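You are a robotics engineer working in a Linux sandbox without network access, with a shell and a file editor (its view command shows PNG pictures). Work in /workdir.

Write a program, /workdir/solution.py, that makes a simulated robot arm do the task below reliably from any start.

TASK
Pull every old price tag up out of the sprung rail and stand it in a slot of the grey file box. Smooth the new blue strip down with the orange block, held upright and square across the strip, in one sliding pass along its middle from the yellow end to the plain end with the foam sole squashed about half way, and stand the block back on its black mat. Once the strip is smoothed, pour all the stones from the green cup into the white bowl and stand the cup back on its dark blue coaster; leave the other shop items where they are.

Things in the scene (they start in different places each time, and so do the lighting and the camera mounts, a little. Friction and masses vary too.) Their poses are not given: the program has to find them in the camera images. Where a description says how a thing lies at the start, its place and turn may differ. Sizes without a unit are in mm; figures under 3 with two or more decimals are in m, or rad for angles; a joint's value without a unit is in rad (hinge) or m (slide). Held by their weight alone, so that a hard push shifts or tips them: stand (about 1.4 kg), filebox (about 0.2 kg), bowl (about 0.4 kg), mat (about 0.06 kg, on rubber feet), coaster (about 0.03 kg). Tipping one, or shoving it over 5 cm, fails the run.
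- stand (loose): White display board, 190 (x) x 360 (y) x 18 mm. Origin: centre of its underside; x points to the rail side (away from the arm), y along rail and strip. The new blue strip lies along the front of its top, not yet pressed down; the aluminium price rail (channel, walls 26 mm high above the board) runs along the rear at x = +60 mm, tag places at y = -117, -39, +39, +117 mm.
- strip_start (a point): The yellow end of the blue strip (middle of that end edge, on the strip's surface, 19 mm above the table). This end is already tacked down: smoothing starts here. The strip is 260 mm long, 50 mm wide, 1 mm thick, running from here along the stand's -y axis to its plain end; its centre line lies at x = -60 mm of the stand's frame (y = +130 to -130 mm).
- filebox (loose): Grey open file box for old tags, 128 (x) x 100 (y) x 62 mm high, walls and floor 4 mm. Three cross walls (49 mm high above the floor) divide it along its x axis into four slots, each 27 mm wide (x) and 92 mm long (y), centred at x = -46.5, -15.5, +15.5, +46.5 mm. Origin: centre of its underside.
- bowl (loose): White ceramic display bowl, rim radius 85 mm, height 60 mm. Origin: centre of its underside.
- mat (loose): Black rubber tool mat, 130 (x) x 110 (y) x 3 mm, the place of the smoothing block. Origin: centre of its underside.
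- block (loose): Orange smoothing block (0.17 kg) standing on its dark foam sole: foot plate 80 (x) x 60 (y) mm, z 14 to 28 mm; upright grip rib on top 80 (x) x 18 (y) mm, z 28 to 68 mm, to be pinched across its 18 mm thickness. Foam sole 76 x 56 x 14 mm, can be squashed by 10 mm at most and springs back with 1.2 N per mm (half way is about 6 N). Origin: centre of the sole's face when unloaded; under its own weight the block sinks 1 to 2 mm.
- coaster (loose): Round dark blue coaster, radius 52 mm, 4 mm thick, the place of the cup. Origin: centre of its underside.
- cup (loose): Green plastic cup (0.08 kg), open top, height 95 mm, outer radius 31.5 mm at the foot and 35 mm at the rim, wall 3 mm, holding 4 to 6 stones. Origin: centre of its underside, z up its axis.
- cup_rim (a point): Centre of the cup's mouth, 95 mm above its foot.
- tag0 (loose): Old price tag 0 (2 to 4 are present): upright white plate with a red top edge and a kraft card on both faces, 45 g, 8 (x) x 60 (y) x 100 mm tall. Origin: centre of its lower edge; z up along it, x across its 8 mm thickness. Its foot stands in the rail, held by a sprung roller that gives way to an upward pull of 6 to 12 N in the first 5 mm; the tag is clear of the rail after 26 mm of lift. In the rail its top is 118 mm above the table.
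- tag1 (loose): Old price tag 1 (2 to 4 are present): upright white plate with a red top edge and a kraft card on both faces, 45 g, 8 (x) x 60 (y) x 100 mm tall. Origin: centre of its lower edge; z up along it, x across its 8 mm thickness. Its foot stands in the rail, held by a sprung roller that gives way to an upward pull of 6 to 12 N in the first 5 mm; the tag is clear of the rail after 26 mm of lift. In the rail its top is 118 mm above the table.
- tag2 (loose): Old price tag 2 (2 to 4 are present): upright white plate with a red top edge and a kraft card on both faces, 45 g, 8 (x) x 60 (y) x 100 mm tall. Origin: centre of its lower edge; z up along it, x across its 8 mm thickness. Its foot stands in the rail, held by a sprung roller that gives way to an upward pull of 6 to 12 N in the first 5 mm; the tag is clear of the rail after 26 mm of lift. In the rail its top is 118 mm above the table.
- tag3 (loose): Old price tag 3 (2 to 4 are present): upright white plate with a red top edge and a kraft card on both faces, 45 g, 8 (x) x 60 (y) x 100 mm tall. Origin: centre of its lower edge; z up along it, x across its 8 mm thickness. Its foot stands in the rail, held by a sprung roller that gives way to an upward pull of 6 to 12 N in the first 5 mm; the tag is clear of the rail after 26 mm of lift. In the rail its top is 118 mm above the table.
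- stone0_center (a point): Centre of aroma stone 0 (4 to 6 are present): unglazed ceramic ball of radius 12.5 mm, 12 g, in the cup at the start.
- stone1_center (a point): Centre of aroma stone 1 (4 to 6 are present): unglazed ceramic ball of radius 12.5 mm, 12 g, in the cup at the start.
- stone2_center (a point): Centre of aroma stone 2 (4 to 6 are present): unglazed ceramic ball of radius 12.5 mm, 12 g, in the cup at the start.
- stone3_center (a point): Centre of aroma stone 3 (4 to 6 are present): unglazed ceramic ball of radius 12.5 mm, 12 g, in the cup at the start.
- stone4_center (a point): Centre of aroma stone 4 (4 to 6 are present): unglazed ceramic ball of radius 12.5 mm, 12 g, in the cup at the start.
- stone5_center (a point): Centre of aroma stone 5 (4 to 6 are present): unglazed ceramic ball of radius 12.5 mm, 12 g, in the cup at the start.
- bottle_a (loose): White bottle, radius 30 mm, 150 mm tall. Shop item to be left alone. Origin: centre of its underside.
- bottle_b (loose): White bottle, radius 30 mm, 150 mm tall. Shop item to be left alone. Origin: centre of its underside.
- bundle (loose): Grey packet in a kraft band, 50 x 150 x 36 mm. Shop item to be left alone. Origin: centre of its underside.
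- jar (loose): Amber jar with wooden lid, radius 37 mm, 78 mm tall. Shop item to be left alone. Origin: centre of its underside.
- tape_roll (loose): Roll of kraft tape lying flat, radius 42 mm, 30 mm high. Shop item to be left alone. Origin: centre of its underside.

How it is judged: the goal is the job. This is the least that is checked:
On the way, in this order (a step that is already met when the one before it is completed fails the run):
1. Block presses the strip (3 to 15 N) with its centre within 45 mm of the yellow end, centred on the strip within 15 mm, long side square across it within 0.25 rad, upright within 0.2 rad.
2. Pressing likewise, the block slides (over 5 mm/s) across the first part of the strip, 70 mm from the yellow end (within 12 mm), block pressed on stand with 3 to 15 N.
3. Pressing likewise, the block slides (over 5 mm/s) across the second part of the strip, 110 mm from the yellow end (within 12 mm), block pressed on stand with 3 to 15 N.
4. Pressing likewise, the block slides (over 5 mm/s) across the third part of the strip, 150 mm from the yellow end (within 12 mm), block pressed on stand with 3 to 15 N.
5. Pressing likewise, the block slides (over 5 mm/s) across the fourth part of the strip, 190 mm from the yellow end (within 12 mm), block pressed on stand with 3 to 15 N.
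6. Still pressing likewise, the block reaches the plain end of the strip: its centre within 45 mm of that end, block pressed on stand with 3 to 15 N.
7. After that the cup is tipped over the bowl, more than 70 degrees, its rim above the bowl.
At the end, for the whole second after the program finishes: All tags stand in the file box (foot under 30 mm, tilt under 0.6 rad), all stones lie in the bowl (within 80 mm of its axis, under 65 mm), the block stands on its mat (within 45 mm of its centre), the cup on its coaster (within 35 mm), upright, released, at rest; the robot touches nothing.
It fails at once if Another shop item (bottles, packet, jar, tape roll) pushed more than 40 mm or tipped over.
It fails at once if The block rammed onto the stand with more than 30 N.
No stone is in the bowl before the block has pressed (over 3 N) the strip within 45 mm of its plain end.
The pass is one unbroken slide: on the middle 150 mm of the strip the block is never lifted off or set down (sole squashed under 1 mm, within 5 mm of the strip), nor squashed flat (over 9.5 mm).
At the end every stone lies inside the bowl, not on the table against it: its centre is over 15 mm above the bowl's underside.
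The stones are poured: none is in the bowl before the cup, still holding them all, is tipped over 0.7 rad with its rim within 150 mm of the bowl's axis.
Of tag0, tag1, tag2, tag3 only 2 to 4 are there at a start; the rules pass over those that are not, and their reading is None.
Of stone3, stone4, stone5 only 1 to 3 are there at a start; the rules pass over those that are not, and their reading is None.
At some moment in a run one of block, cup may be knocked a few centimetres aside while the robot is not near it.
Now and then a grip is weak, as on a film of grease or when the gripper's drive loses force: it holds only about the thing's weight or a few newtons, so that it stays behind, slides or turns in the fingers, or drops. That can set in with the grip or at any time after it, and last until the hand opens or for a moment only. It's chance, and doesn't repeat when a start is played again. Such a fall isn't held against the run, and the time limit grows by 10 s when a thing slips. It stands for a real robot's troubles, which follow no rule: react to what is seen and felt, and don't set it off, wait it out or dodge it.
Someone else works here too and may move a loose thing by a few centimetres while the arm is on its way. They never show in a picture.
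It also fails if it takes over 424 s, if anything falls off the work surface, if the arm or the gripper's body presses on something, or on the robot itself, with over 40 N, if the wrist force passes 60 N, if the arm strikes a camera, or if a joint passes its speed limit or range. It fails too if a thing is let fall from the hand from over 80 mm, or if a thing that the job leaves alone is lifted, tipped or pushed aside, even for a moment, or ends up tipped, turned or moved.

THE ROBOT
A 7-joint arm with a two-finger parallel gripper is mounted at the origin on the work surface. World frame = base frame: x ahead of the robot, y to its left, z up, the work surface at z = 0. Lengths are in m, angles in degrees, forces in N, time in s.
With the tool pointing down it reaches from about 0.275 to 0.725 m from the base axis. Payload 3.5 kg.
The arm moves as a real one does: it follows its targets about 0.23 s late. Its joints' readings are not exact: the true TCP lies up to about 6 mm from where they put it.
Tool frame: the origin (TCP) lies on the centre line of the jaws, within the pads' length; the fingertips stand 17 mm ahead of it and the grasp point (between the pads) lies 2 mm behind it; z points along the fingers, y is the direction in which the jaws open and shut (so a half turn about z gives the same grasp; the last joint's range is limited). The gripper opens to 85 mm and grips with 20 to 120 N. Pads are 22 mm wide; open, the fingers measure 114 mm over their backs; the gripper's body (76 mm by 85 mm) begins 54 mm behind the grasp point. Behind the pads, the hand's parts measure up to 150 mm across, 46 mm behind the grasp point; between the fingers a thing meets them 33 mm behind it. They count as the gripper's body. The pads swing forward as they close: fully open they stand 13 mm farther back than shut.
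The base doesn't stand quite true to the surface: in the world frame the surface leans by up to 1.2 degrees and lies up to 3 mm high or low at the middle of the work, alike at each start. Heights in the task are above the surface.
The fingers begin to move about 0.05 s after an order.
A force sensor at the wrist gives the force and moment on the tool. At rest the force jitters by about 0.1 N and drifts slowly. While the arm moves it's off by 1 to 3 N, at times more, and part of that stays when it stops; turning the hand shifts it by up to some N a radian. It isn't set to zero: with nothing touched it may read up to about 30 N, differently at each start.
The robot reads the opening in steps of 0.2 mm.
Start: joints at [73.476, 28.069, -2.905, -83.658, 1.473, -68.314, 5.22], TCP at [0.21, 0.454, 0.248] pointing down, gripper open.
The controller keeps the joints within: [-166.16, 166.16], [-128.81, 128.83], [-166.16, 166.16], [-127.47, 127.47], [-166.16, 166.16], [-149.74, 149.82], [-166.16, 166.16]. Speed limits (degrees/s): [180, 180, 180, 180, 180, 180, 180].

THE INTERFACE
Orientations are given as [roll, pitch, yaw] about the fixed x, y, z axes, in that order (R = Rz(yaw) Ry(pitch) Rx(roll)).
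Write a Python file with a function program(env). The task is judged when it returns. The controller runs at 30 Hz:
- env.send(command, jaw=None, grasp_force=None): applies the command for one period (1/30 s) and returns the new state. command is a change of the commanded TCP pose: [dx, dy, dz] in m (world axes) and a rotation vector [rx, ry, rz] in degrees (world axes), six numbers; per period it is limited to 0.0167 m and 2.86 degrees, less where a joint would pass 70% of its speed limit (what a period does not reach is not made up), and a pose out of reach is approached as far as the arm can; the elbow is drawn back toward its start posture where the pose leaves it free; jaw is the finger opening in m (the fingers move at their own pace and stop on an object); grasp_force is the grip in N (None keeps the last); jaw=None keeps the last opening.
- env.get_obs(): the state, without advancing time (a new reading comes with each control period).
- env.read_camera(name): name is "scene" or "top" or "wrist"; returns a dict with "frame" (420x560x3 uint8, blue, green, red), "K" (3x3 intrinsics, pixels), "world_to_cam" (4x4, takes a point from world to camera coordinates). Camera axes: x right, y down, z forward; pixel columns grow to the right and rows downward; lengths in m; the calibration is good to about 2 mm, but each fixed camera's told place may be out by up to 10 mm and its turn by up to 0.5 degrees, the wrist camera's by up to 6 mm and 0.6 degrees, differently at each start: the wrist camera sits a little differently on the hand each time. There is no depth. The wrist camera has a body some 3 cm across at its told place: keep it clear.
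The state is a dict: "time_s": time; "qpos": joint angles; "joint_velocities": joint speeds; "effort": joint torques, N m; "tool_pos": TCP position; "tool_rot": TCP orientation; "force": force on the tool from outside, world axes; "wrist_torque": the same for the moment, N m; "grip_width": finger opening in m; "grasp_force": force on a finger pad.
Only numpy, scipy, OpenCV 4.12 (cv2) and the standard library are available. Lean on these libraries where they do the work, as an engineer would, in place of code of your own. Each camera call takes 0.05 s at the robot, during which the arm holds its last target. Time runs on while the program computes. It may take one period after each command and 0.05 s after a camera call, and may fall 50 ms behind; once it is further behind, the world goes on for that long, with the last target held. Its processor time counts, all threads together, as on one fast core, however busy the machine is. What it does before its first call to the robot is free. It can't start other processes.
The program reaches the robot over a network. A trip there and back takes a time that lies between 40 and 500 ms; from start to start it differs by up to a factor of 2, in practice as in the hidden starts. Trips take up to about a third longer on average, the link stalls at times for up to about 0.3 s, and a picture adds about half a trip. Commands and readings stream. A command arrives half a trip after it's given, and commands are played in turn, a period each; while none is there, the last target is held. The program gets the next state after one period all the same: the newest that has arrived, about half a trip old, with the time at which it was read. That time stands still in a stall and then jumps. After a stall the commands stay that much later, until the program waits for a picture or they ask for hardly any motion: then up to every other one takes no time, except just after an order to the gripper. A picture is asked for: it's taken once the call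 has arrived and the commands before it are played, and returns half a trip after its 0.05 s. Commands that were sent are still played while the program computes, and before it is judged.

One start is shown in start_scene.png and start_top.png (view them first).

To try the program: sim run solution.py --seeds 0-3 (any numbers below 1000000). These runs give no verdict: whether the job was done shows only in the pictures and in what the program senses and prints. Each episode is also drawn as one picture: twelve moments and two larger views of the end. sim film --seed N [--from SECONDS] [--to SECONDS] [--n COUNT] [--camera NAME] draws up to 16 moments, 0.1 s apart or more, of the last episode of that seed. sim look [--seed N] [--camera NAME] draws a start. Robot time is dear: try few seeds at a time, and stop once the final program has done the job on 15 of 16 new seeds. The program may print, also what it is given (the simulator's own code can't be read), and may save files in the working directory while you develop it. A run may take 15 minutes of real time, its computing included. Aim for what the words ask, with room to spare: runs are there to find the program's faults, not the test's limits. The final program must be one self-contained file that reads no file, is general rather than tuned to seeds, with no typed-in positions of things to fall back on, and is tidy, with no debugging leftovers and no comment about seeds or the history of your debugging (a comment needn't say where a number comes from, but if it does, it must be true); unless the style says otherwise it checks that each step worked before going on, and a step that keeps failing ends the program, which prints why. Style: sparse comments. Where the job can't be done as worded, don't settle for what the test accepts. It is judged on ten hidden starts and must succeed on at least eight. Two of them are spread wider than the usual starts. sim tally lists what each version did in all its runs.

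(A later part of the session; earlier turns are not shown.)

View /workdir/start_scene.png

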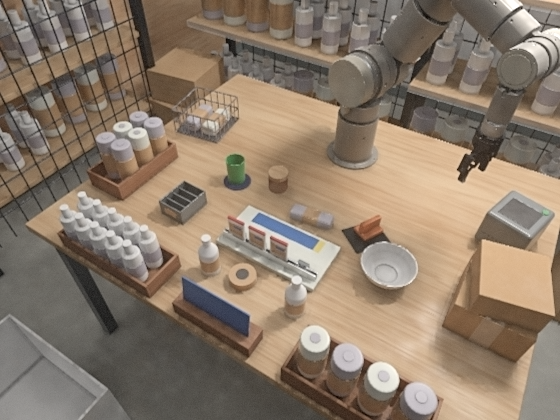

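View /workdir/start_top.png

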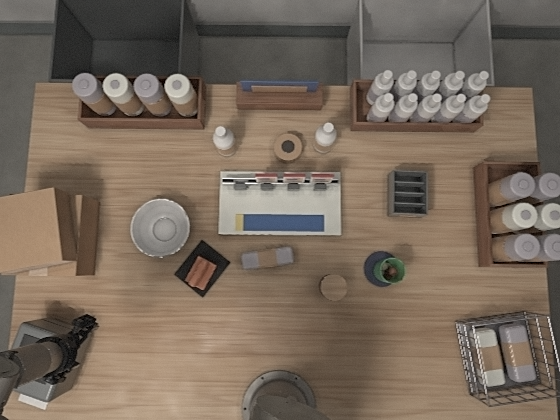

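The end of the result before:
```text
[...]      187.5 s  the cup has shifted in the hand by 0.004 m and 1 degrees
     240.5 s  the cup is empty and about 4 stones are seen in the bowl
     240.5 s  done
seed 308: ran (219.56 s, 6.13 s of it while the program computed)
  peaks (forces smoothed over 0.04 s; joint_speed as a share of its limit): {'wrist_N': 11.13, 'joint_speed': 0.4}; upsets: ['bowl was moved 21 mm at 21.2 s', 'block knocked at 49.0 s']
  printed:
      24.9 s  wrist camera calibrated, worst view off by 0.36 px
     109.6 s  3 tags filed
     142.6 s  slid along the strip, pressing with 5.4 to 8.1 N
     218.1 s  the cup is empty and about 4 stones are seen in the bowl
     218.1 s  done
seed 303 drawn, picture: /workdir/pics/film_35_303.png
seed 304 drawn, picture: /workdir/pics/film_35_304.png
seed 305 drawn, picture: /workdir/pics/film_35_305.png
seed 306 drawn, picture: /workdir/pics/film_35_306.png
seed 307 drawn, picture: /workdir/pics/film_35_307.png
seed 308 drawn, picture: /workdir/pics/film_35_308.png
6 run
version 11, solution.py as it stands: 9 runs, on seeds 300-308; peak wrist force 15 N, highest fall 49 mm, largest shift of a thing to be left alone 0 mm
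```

```bash
cd /workdir && sim run solution.py --seeds 309-315; sim tally | tail -1
```

```text
seed 309: ran (236.9 s, 6.35 s of it while the program computed)
  peaks (forces smoothed over 0.04 s; joint_speed as a share of its limit): {'wrist_N': 11.19, 'joint_speed': 0.43}; upsets: ['block knocked at 38.6 s']
  printed:
      25.1 s  wrist camera calibrated, worst view off by 0.36 px
      92.2 s  the tag has shifted in the hand by 0.011 m and 0 degrees
      93.1 s  the tag stayed behind in the rail
     120.3 s  3 tags filed
     155.1 s  slid along the strip, pressing with 5.5 to 7.1 N
     235.4 s  the cup is empty and about 5 stones are seen in the bowl
     235.4 s  done
seed 310: ran (243.88 s, 6.53 s of it while the program computed)
  peaks (forces smoothed over 0.04 s; joint_speed as a share of its limit): {'wrist_N': 10.37, 'joint_speed': 0.39}
  printed:
      23.2 s  wrist camera calibrated, worst view off by 0.43 px
     131.9 s  4 tags filed
     165.4 s  slid along the strip, pressing with 5.6 to 6.7 N
     242.4 s  the cup is empty and about 4 stones are seen in the bowl
     242.4 s  done
seed 311: ran (291.67 s, 7.05 s of it while the program computed)
  peaks (forces smoothed over 0.04 s; joint_speed as a share of its limit): {'wrist_N': 10.33, 'joint_speed': 0.39}; upsets: ['block knocked at 35.1 s']
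  printed:
      26.5 s  wrist camera calibrated, worst view off by 0.35 px
      69.5 s  the tag has shifted in the hand by 0.012 m and 0 degrees
      70.7 s  the tag stayed behind in the rail
      80.3 s  the tag has shifted in the hand by 0.014 m and 0 degrees
      81.8 s  the tag stayed behind in the rail
     171.2 s  4 tags filed
     207.1 s  slid along the strip, pressing with 5.0 to 8.5 N
     258.8 s  the cup has shifted in the hand by 0.002 m and 5 degrees
     290.1 s  the cup is empty and about 6 stones are seen in the bowl
     290.1 s  done
seed 312: ran (260.59 s, 6.54 s of it while the program computed)
  peaks (forces smoothed over 0.04 s; joint_speed as a share of its limit): {'wrist_N': 11.77, 'joint_speed': 0.4}; upsets: ['block knocked at 20.7 s', 'bowl was moved 31 mm at 215.1 s']
  printed:
      25.6 s  wrist camera calibrated, worst view off by 0.45 px
     142.5 s  4 tags filed
     176.8 s  slid along the strip, pressing with 6.2 to 8.3 N
     259.0 s  the cup is empty and about 5 stones are seen in the bowl
     259.0 s  done
seed 313: ran (202.39 s, 5.16 s of it while the program computed)
  peaks (forces smoothed over 0.04 s; joint_speed as a share of its limit): {'wrist_N': 9.53, 'joint_speed': 0.4}; upsets: ['bowl was moved 16 mm at 24.0 s', 'cup knocked at 52.8 s']
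  printed:
      25.4 s  wrist camera calibrated, worst view off by 0.43 px
      85.3 s  2 tags filed
     119.9 s  slid along the strip, pressing with 5.6 to 7.0 N
     200.9 s  the cup is empty and about 6 stones are seen in the bowl
     200.9 s  done
seed 314: ran (193.37 s, 5.06 s of it while the program computed)
  peaks (forces smoothed over 0.04 s; joint_speed as a share of its limit): {'wrist_N': 9.07, 'joint_speed': 0.39}; upsets: ['cup knocked at 36.4 s', 'bowl was moved 18 mm at 56.4 s']
  printed:
      24.3 s  wrist camera calibrated, worst view off by 0.31 px
      81.3 s  2 tags filed
     115.4 s  slid along the strip, pressing with 6.4 to 7.7 N
     155.6 s  the cup has shifted in the hand by 0.004 m and 1 degrees
     191.8 s  the cup is empty and about 5 stones are seen in the bowl
     191.8 s  done
seed 315: ran (240.73 s, 5.47 s of it while the program computed)
  peaks (forces smoothed over 0.04 s; joint_speed as a share of its limit): {'wrist_N': 15.47, 'joint_speed': 0.4}; upsets: ['cup knocked at 58.1 s']
  printed:
      26.3 s  wrist camera calibrated, worst view off by 0.41 px
     118.7 s  3 tags filed
     155.6 s  slid along the strip, pressing with 6.1 to 7.5 N
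     208.2 s  the cup has shifted in the hand by 0.004 m and 1 degrees
     239.2 s  the cup is empty and about 4 stones are seen in the bowl
     239.2 s  done
seed 309 drawn, picture: /workdir/pics/film_42_309.png
seed 310 drawn, picture: /workdir/pics/film_42_310.png
seed 311 drawn, picture: /workdir/pics/film_42_311.png
seed 312 drawn, picture: /workdir/pics/film_42_312.png
seed 313 drawn, picture: /workdir/pics/film_42_313.png
seed 314 drawn, picture: /workdir/pics/film_42_314.png
seed 315 drawn, picture: /workdir/pics/film_42_315.png
7 run
version 11, solution.py as it stands: 16 runs, on seeds 300-315; peak wrist force 16 N, highest fall 49 mm, largest shift of a thing to be left alone 0 mm
```

```bash
cd /workdir && python3 - <<'EOF'
import subprocess,cv2,glob,numpy as np
ends={300:184.4,301:221.6,302:259.8,303:262.9,304:223.2,305:235.2,306:227.7,307:240.5,308:218.1,309:235.4,310:242.4,311:290.1,312:259.0,313:200.9,314:191.8,315:239.2}
rows=[]
for s,t in ends.items():
    o=subprocess.run(f'sim film --seed {s} --from {t-4.5:.1f} --to {t-4.4:.1f} --n 1 --camera top',shell=True,capture_output=True,text=True).stdout
    top=cv2.imread(o.split()[-1]);f=cv2.imread(glob.glob(f'pics/film_*_{s}.png')[0])
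    if s==300: print(o,top.shape,f.shape)
    cv2.imwrite(f'dev/top_{s}.png',top)
EOF
```

```text
picture: /workdir/pics/part_1_300.png
 (450, 1200, 3) (1125, 1200, 3)
```

```bash
cd /workdir && python3 - <<'EOF'
import cv2,glob,numpy as np
for k in range(4):
    rows=[]
    for s in range(300+4*k,304+4*k):
        top=cv2.imread(f'dev/top_{s}.png')[:, :600];f=cv2.imread(glob.glob(f'pics/film_*_{s}.png')[0])
        t=cv2.resize(top[70:380,60:560],None,fx=1.45,fy=1.45,interpolation=cv2.INTER_CUBIC)
        h=t.shape[0];w=cv2.resize(f[675:,:600],(h*4//3,h));st=cv2.resize(f[20:200,30:270],(h*4//3,h),interpolation=cv2.INTER_CUBIC)
        r=np.hstack([t,w,st]);cv2.putText(r,str(s),(5,25),0,.9,(0,255,255),2);rows.append(r)
    cv2.imwrite(f'dev/final_{k}.png',np.vstack(rows))
EOF
```

View /workdir/dev/final_0.png

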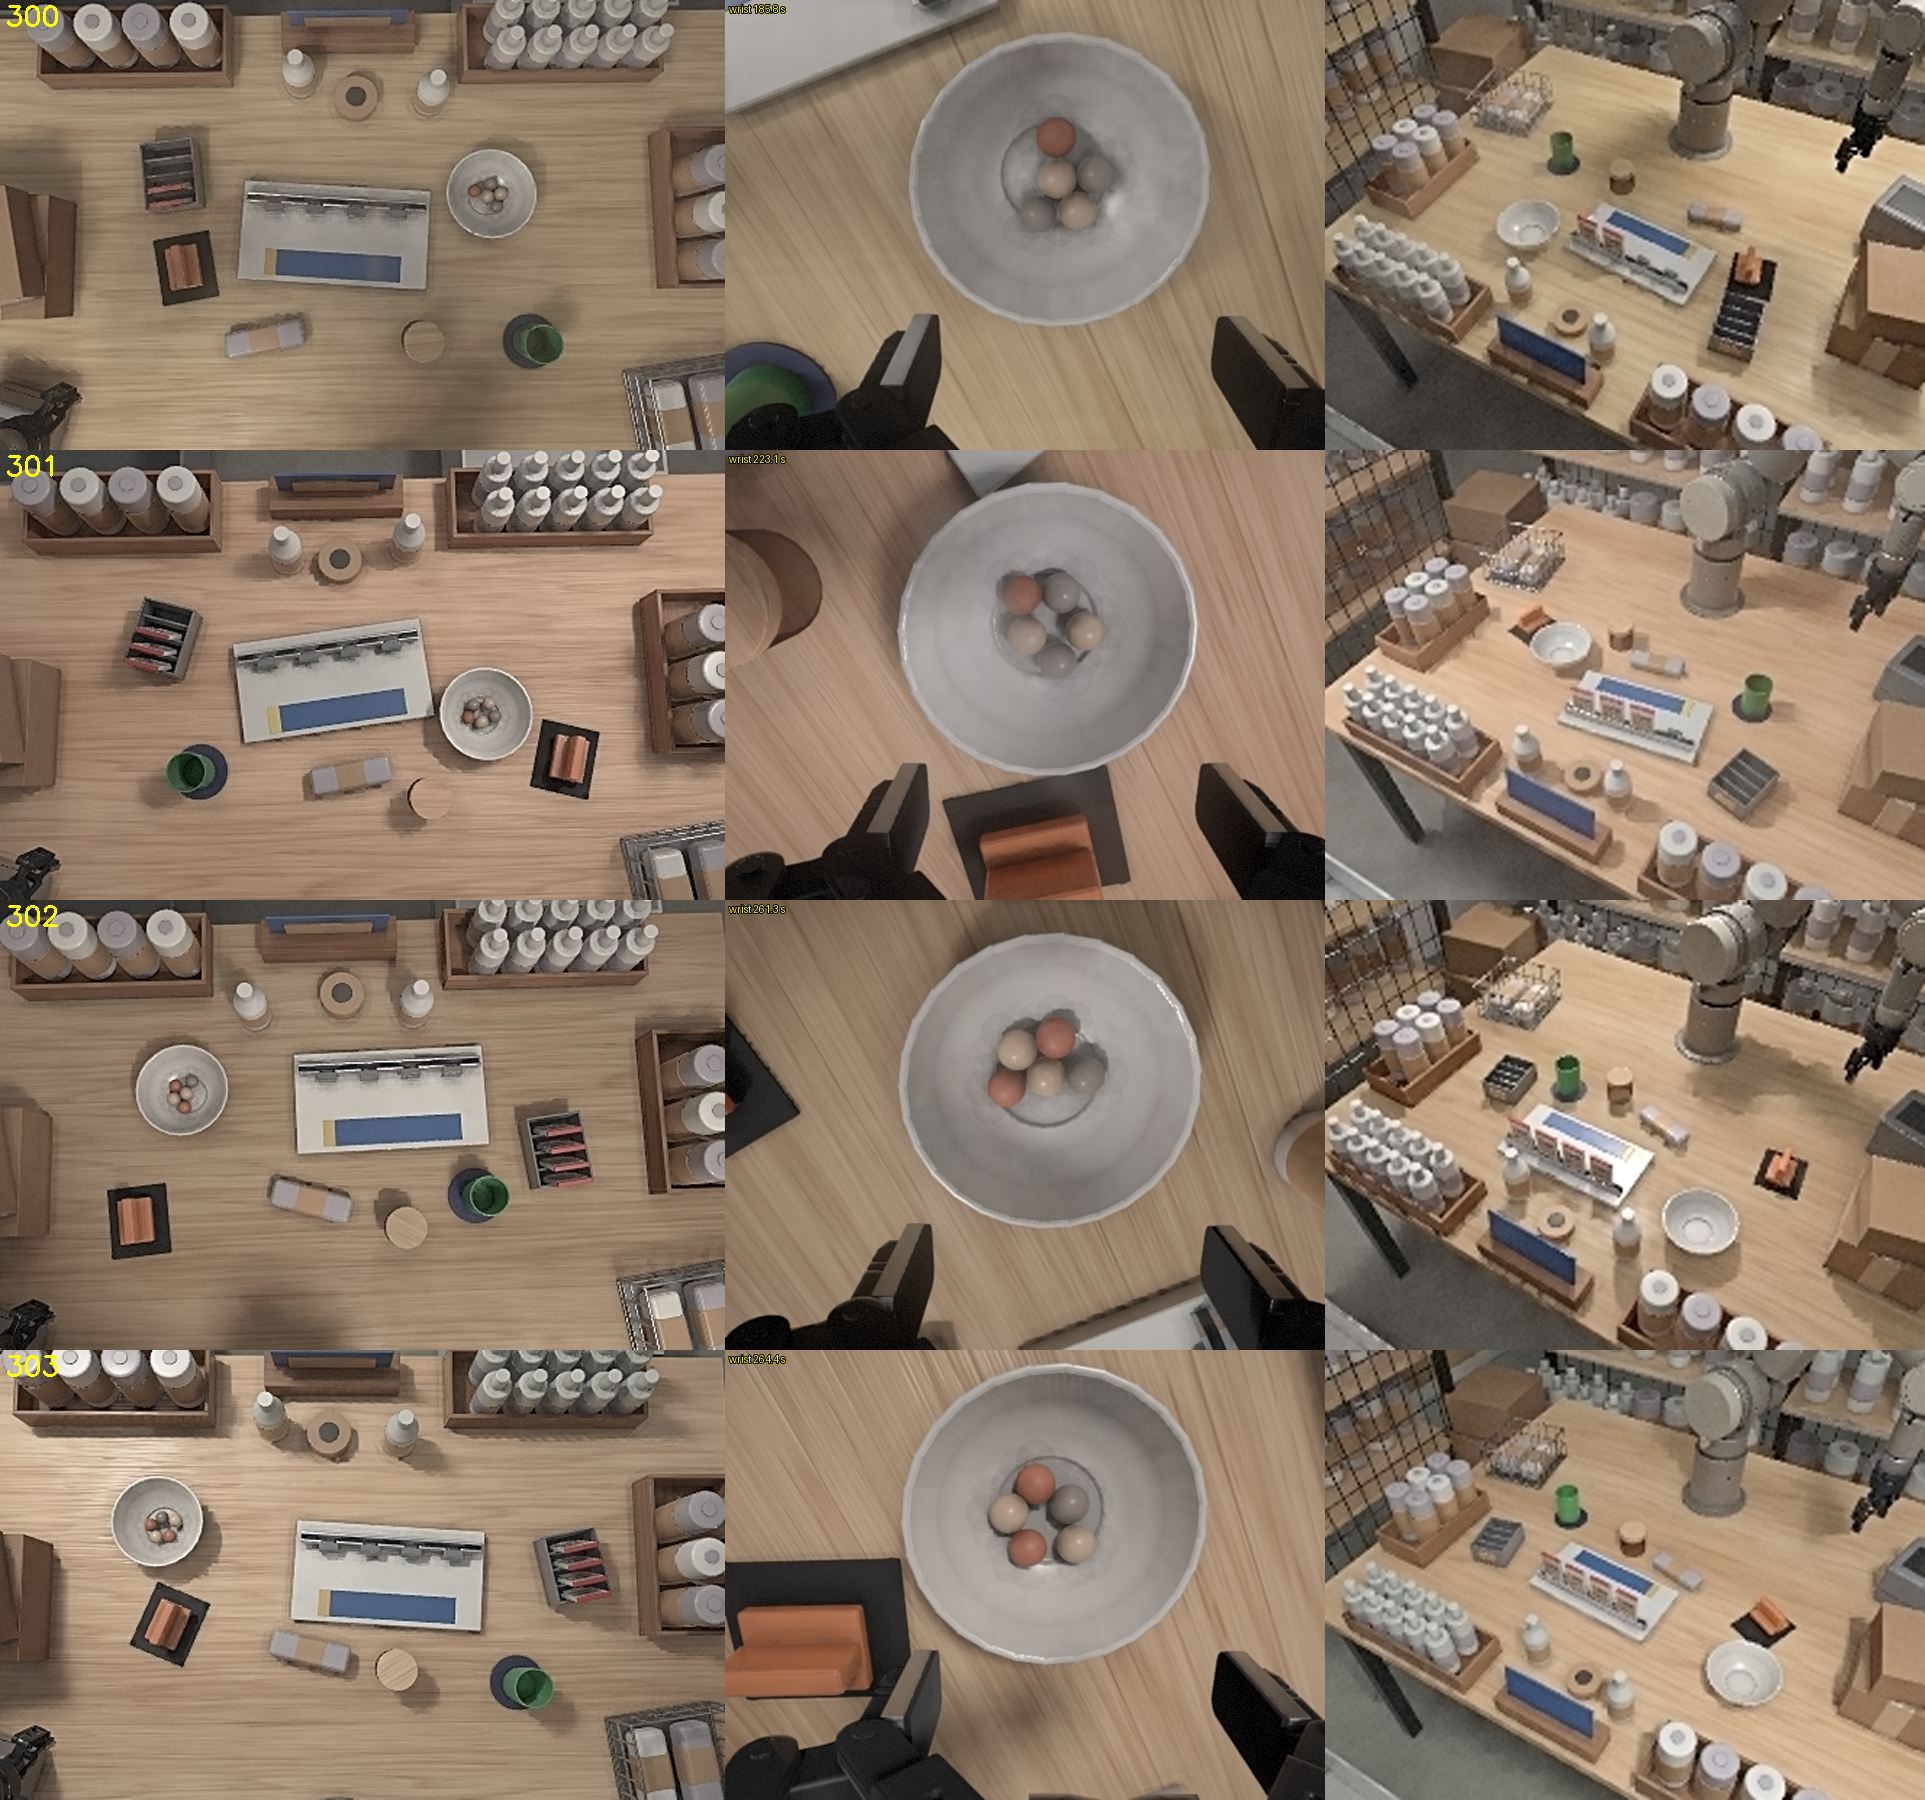

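View /workdir/dev/final_1.png

View /workdir/dev/final_2.png

View /workdir/dev/final_3.png

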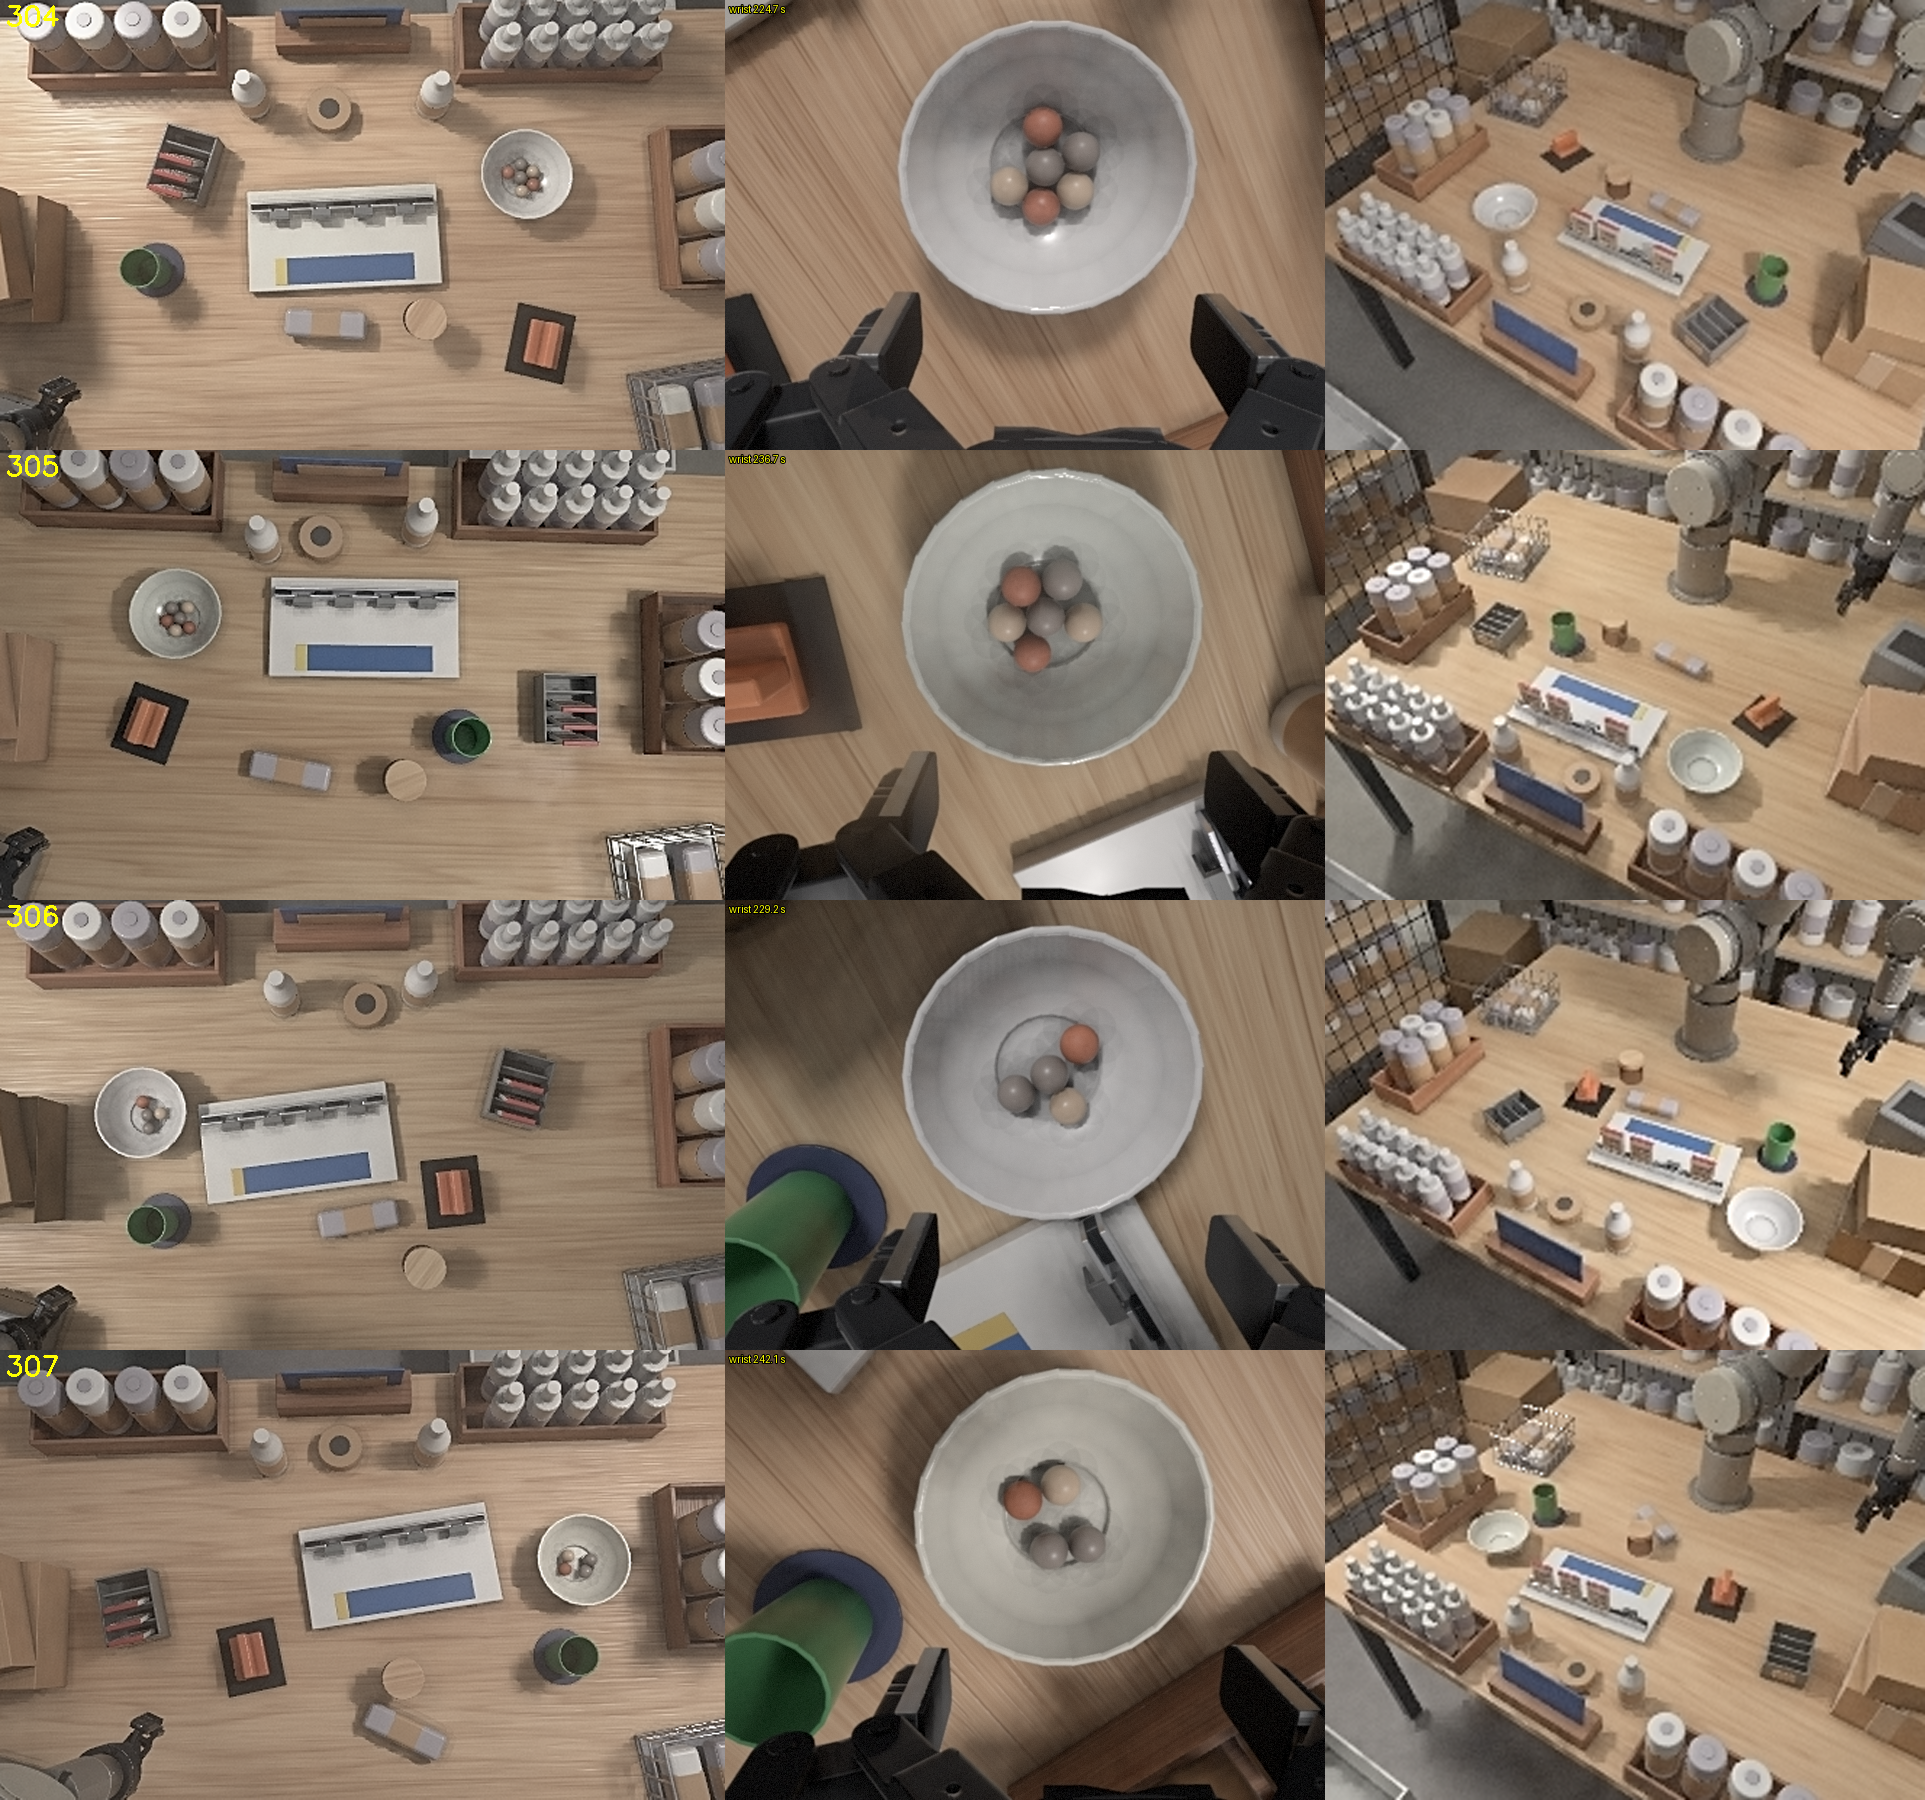

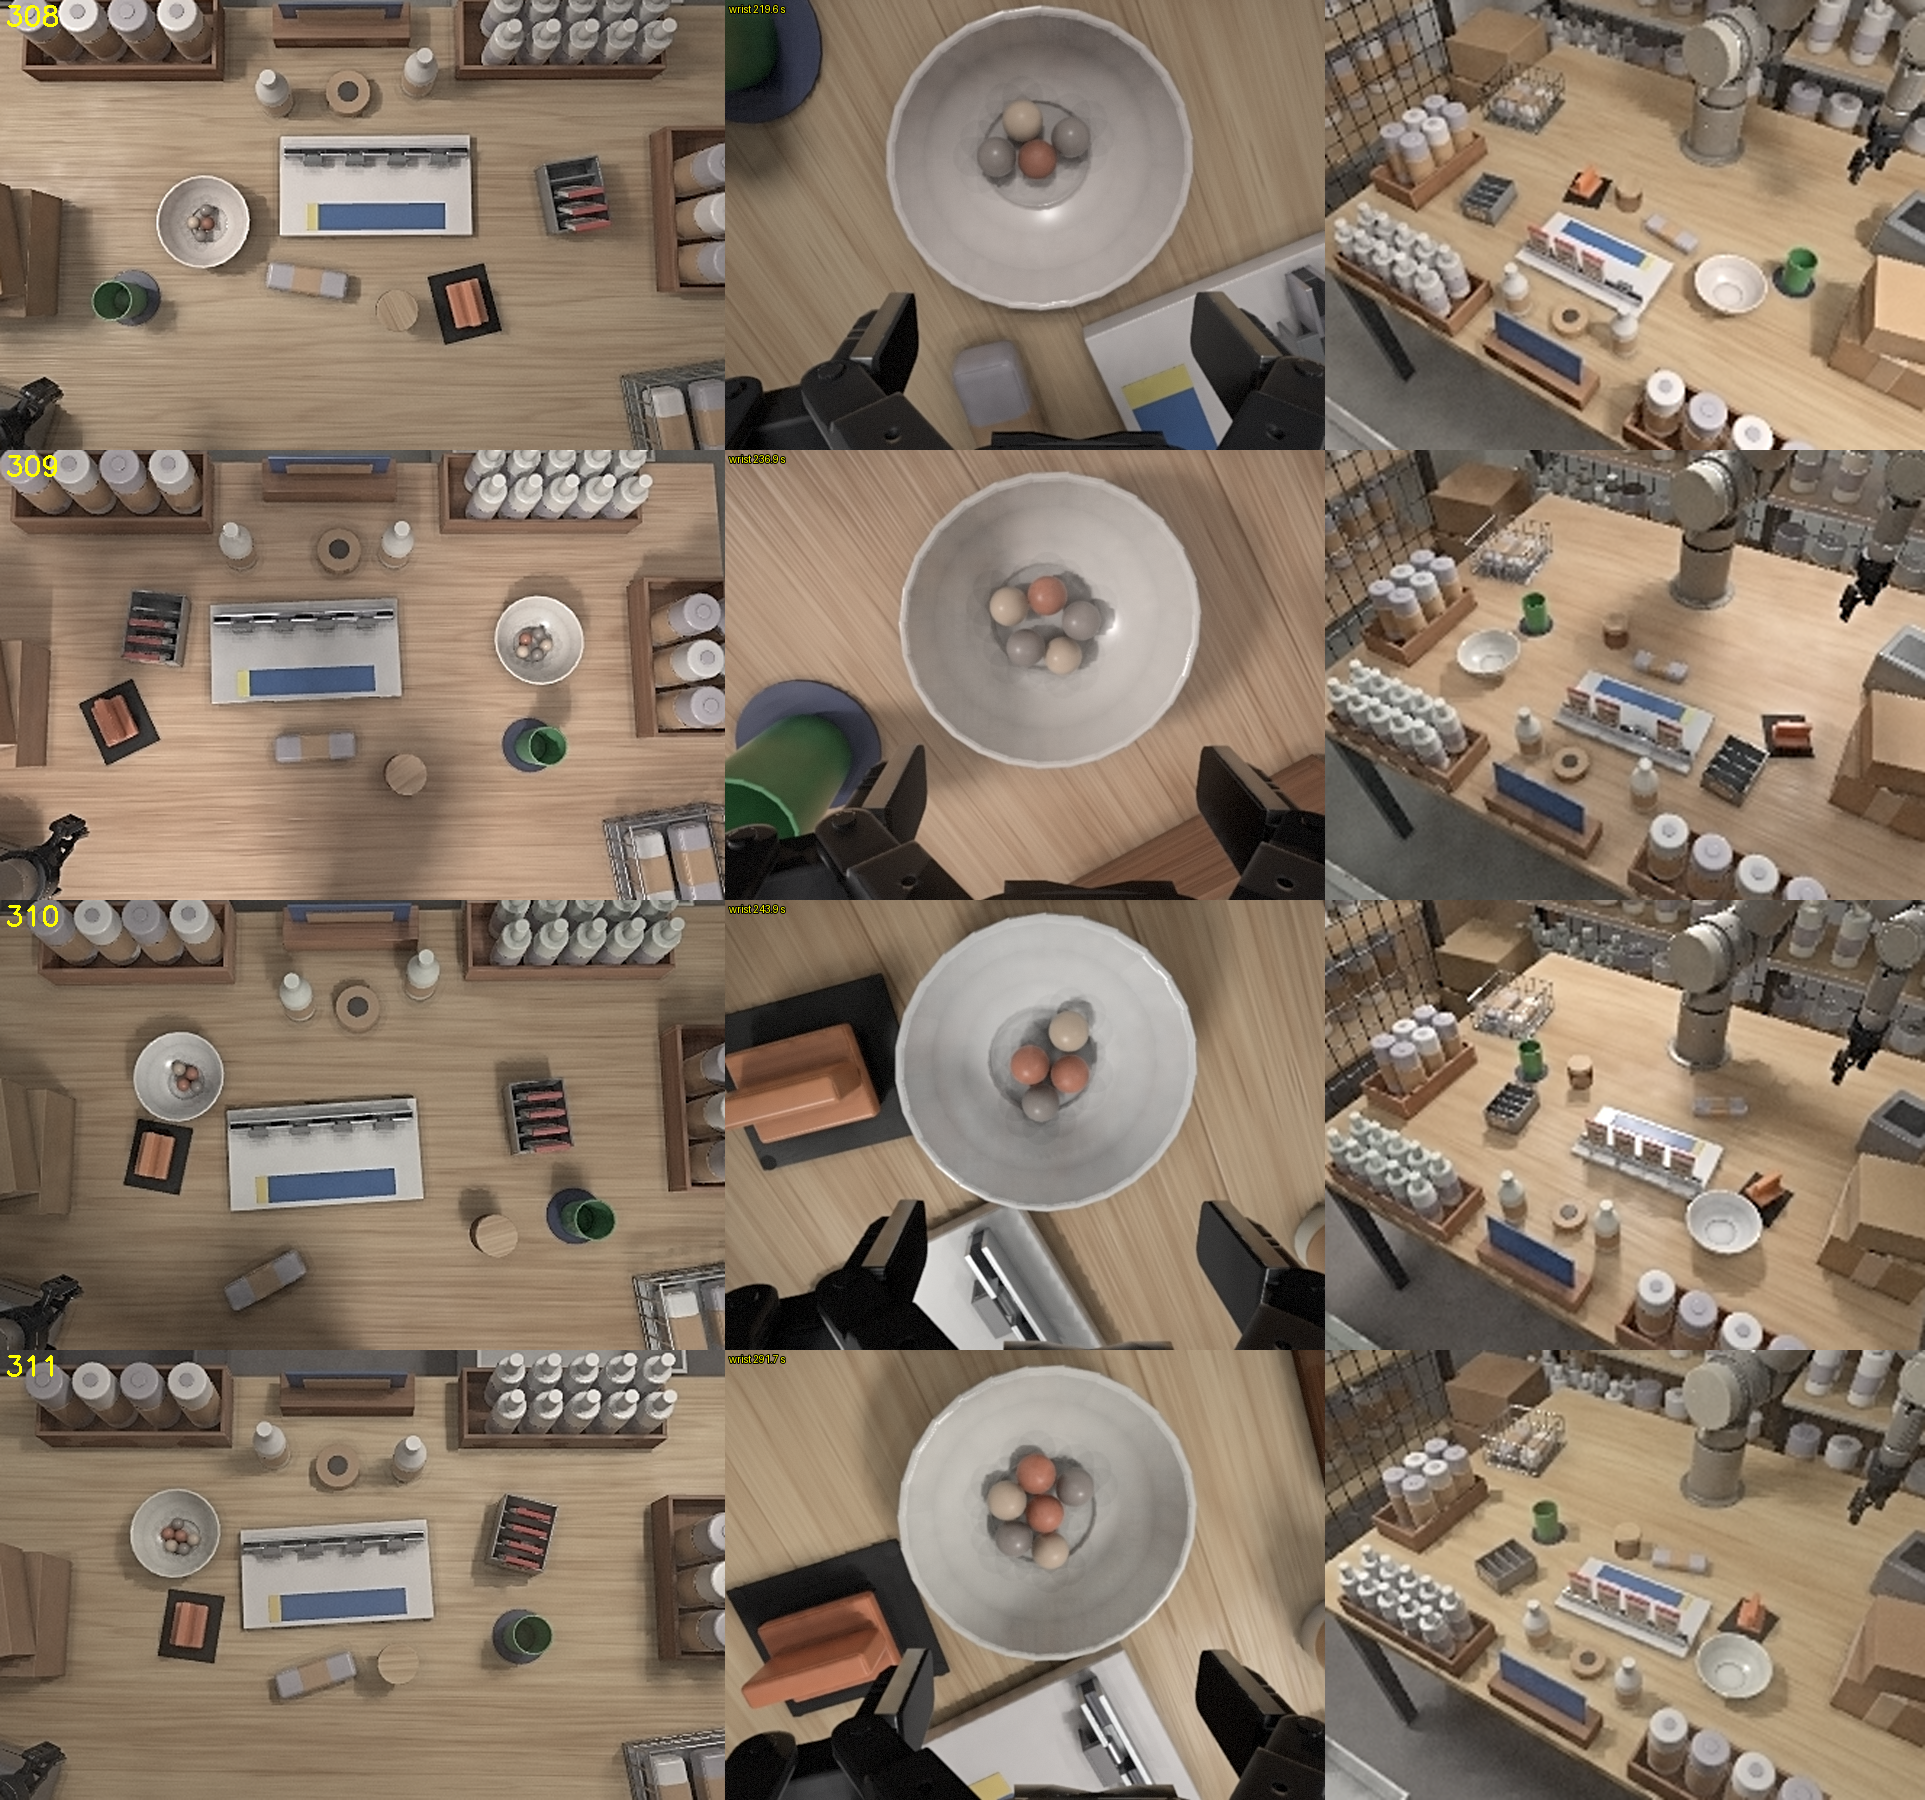

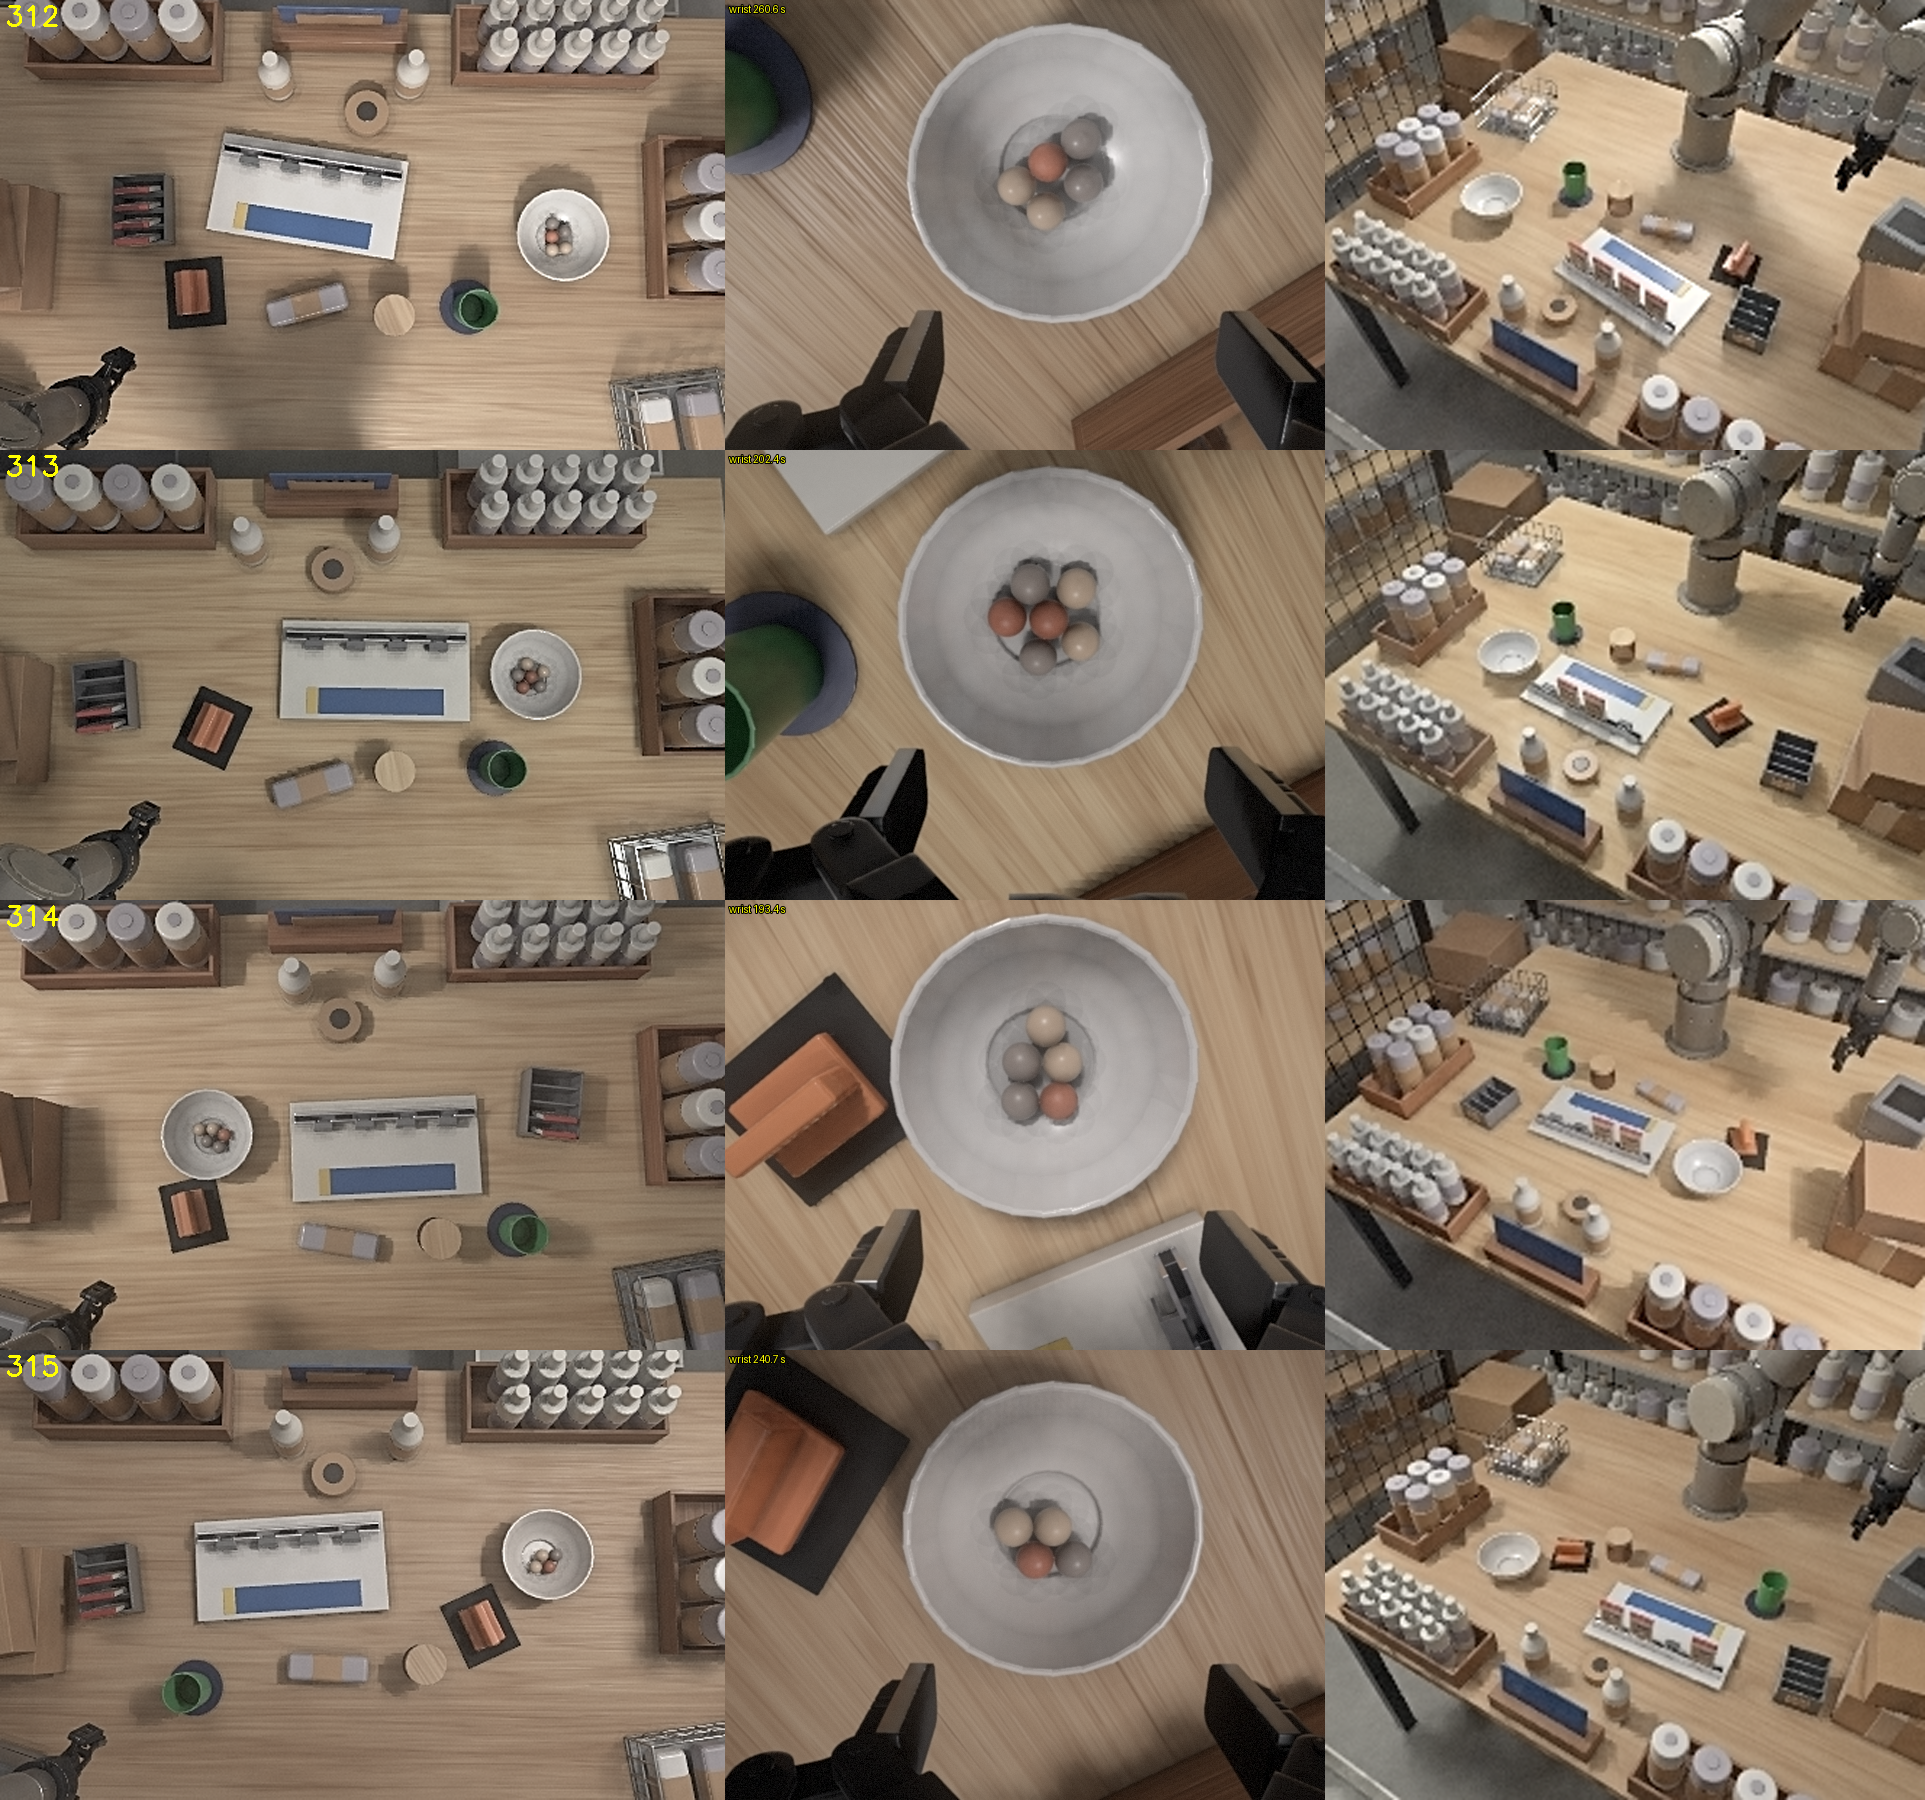

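```bash
cd /workdir && cp $(sim film --seed 303 --from 167 --to 182 --n 12 --camera wrist | awk '{print $NF}') dev/pass.png; md5sum solution.py; wc -l solution.py; grep -n "open(\|import\|seed" solution.py; sim tally | tail -1
```

View /workdir/dev/pass.png

```text
de0f73a97cbdfb94b29428e43ef68fb3  solution.py
1338 solution.py
5:import itertools
6:from collections import deque, namedtuple
8:import cv2
9:import numpy as np
10:from scipy.ndimage import map_coordinates
11:from scipy.optimize import least_squares
12:from scipy.spatial.transform import Rotation
606:    def open(self, width):
862:        self.arm.open(width)
1027:            arm.open(0.034)
1211:                arm.open(min(arm.width + 0.008, 0.085))
version 11, solution.py as it stands: 16 runs, on seeds 300-315; peak wrist force 16 N, highest fall 49 mm, largest shift of a thing to be left alone 0 mm
```

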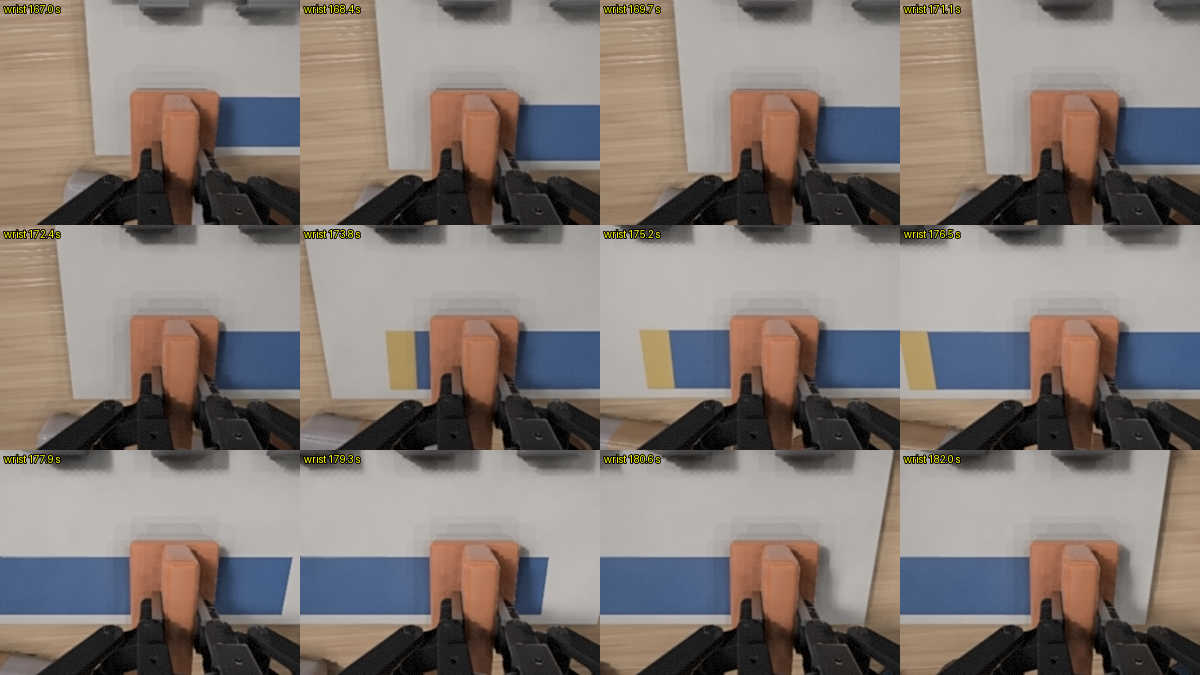

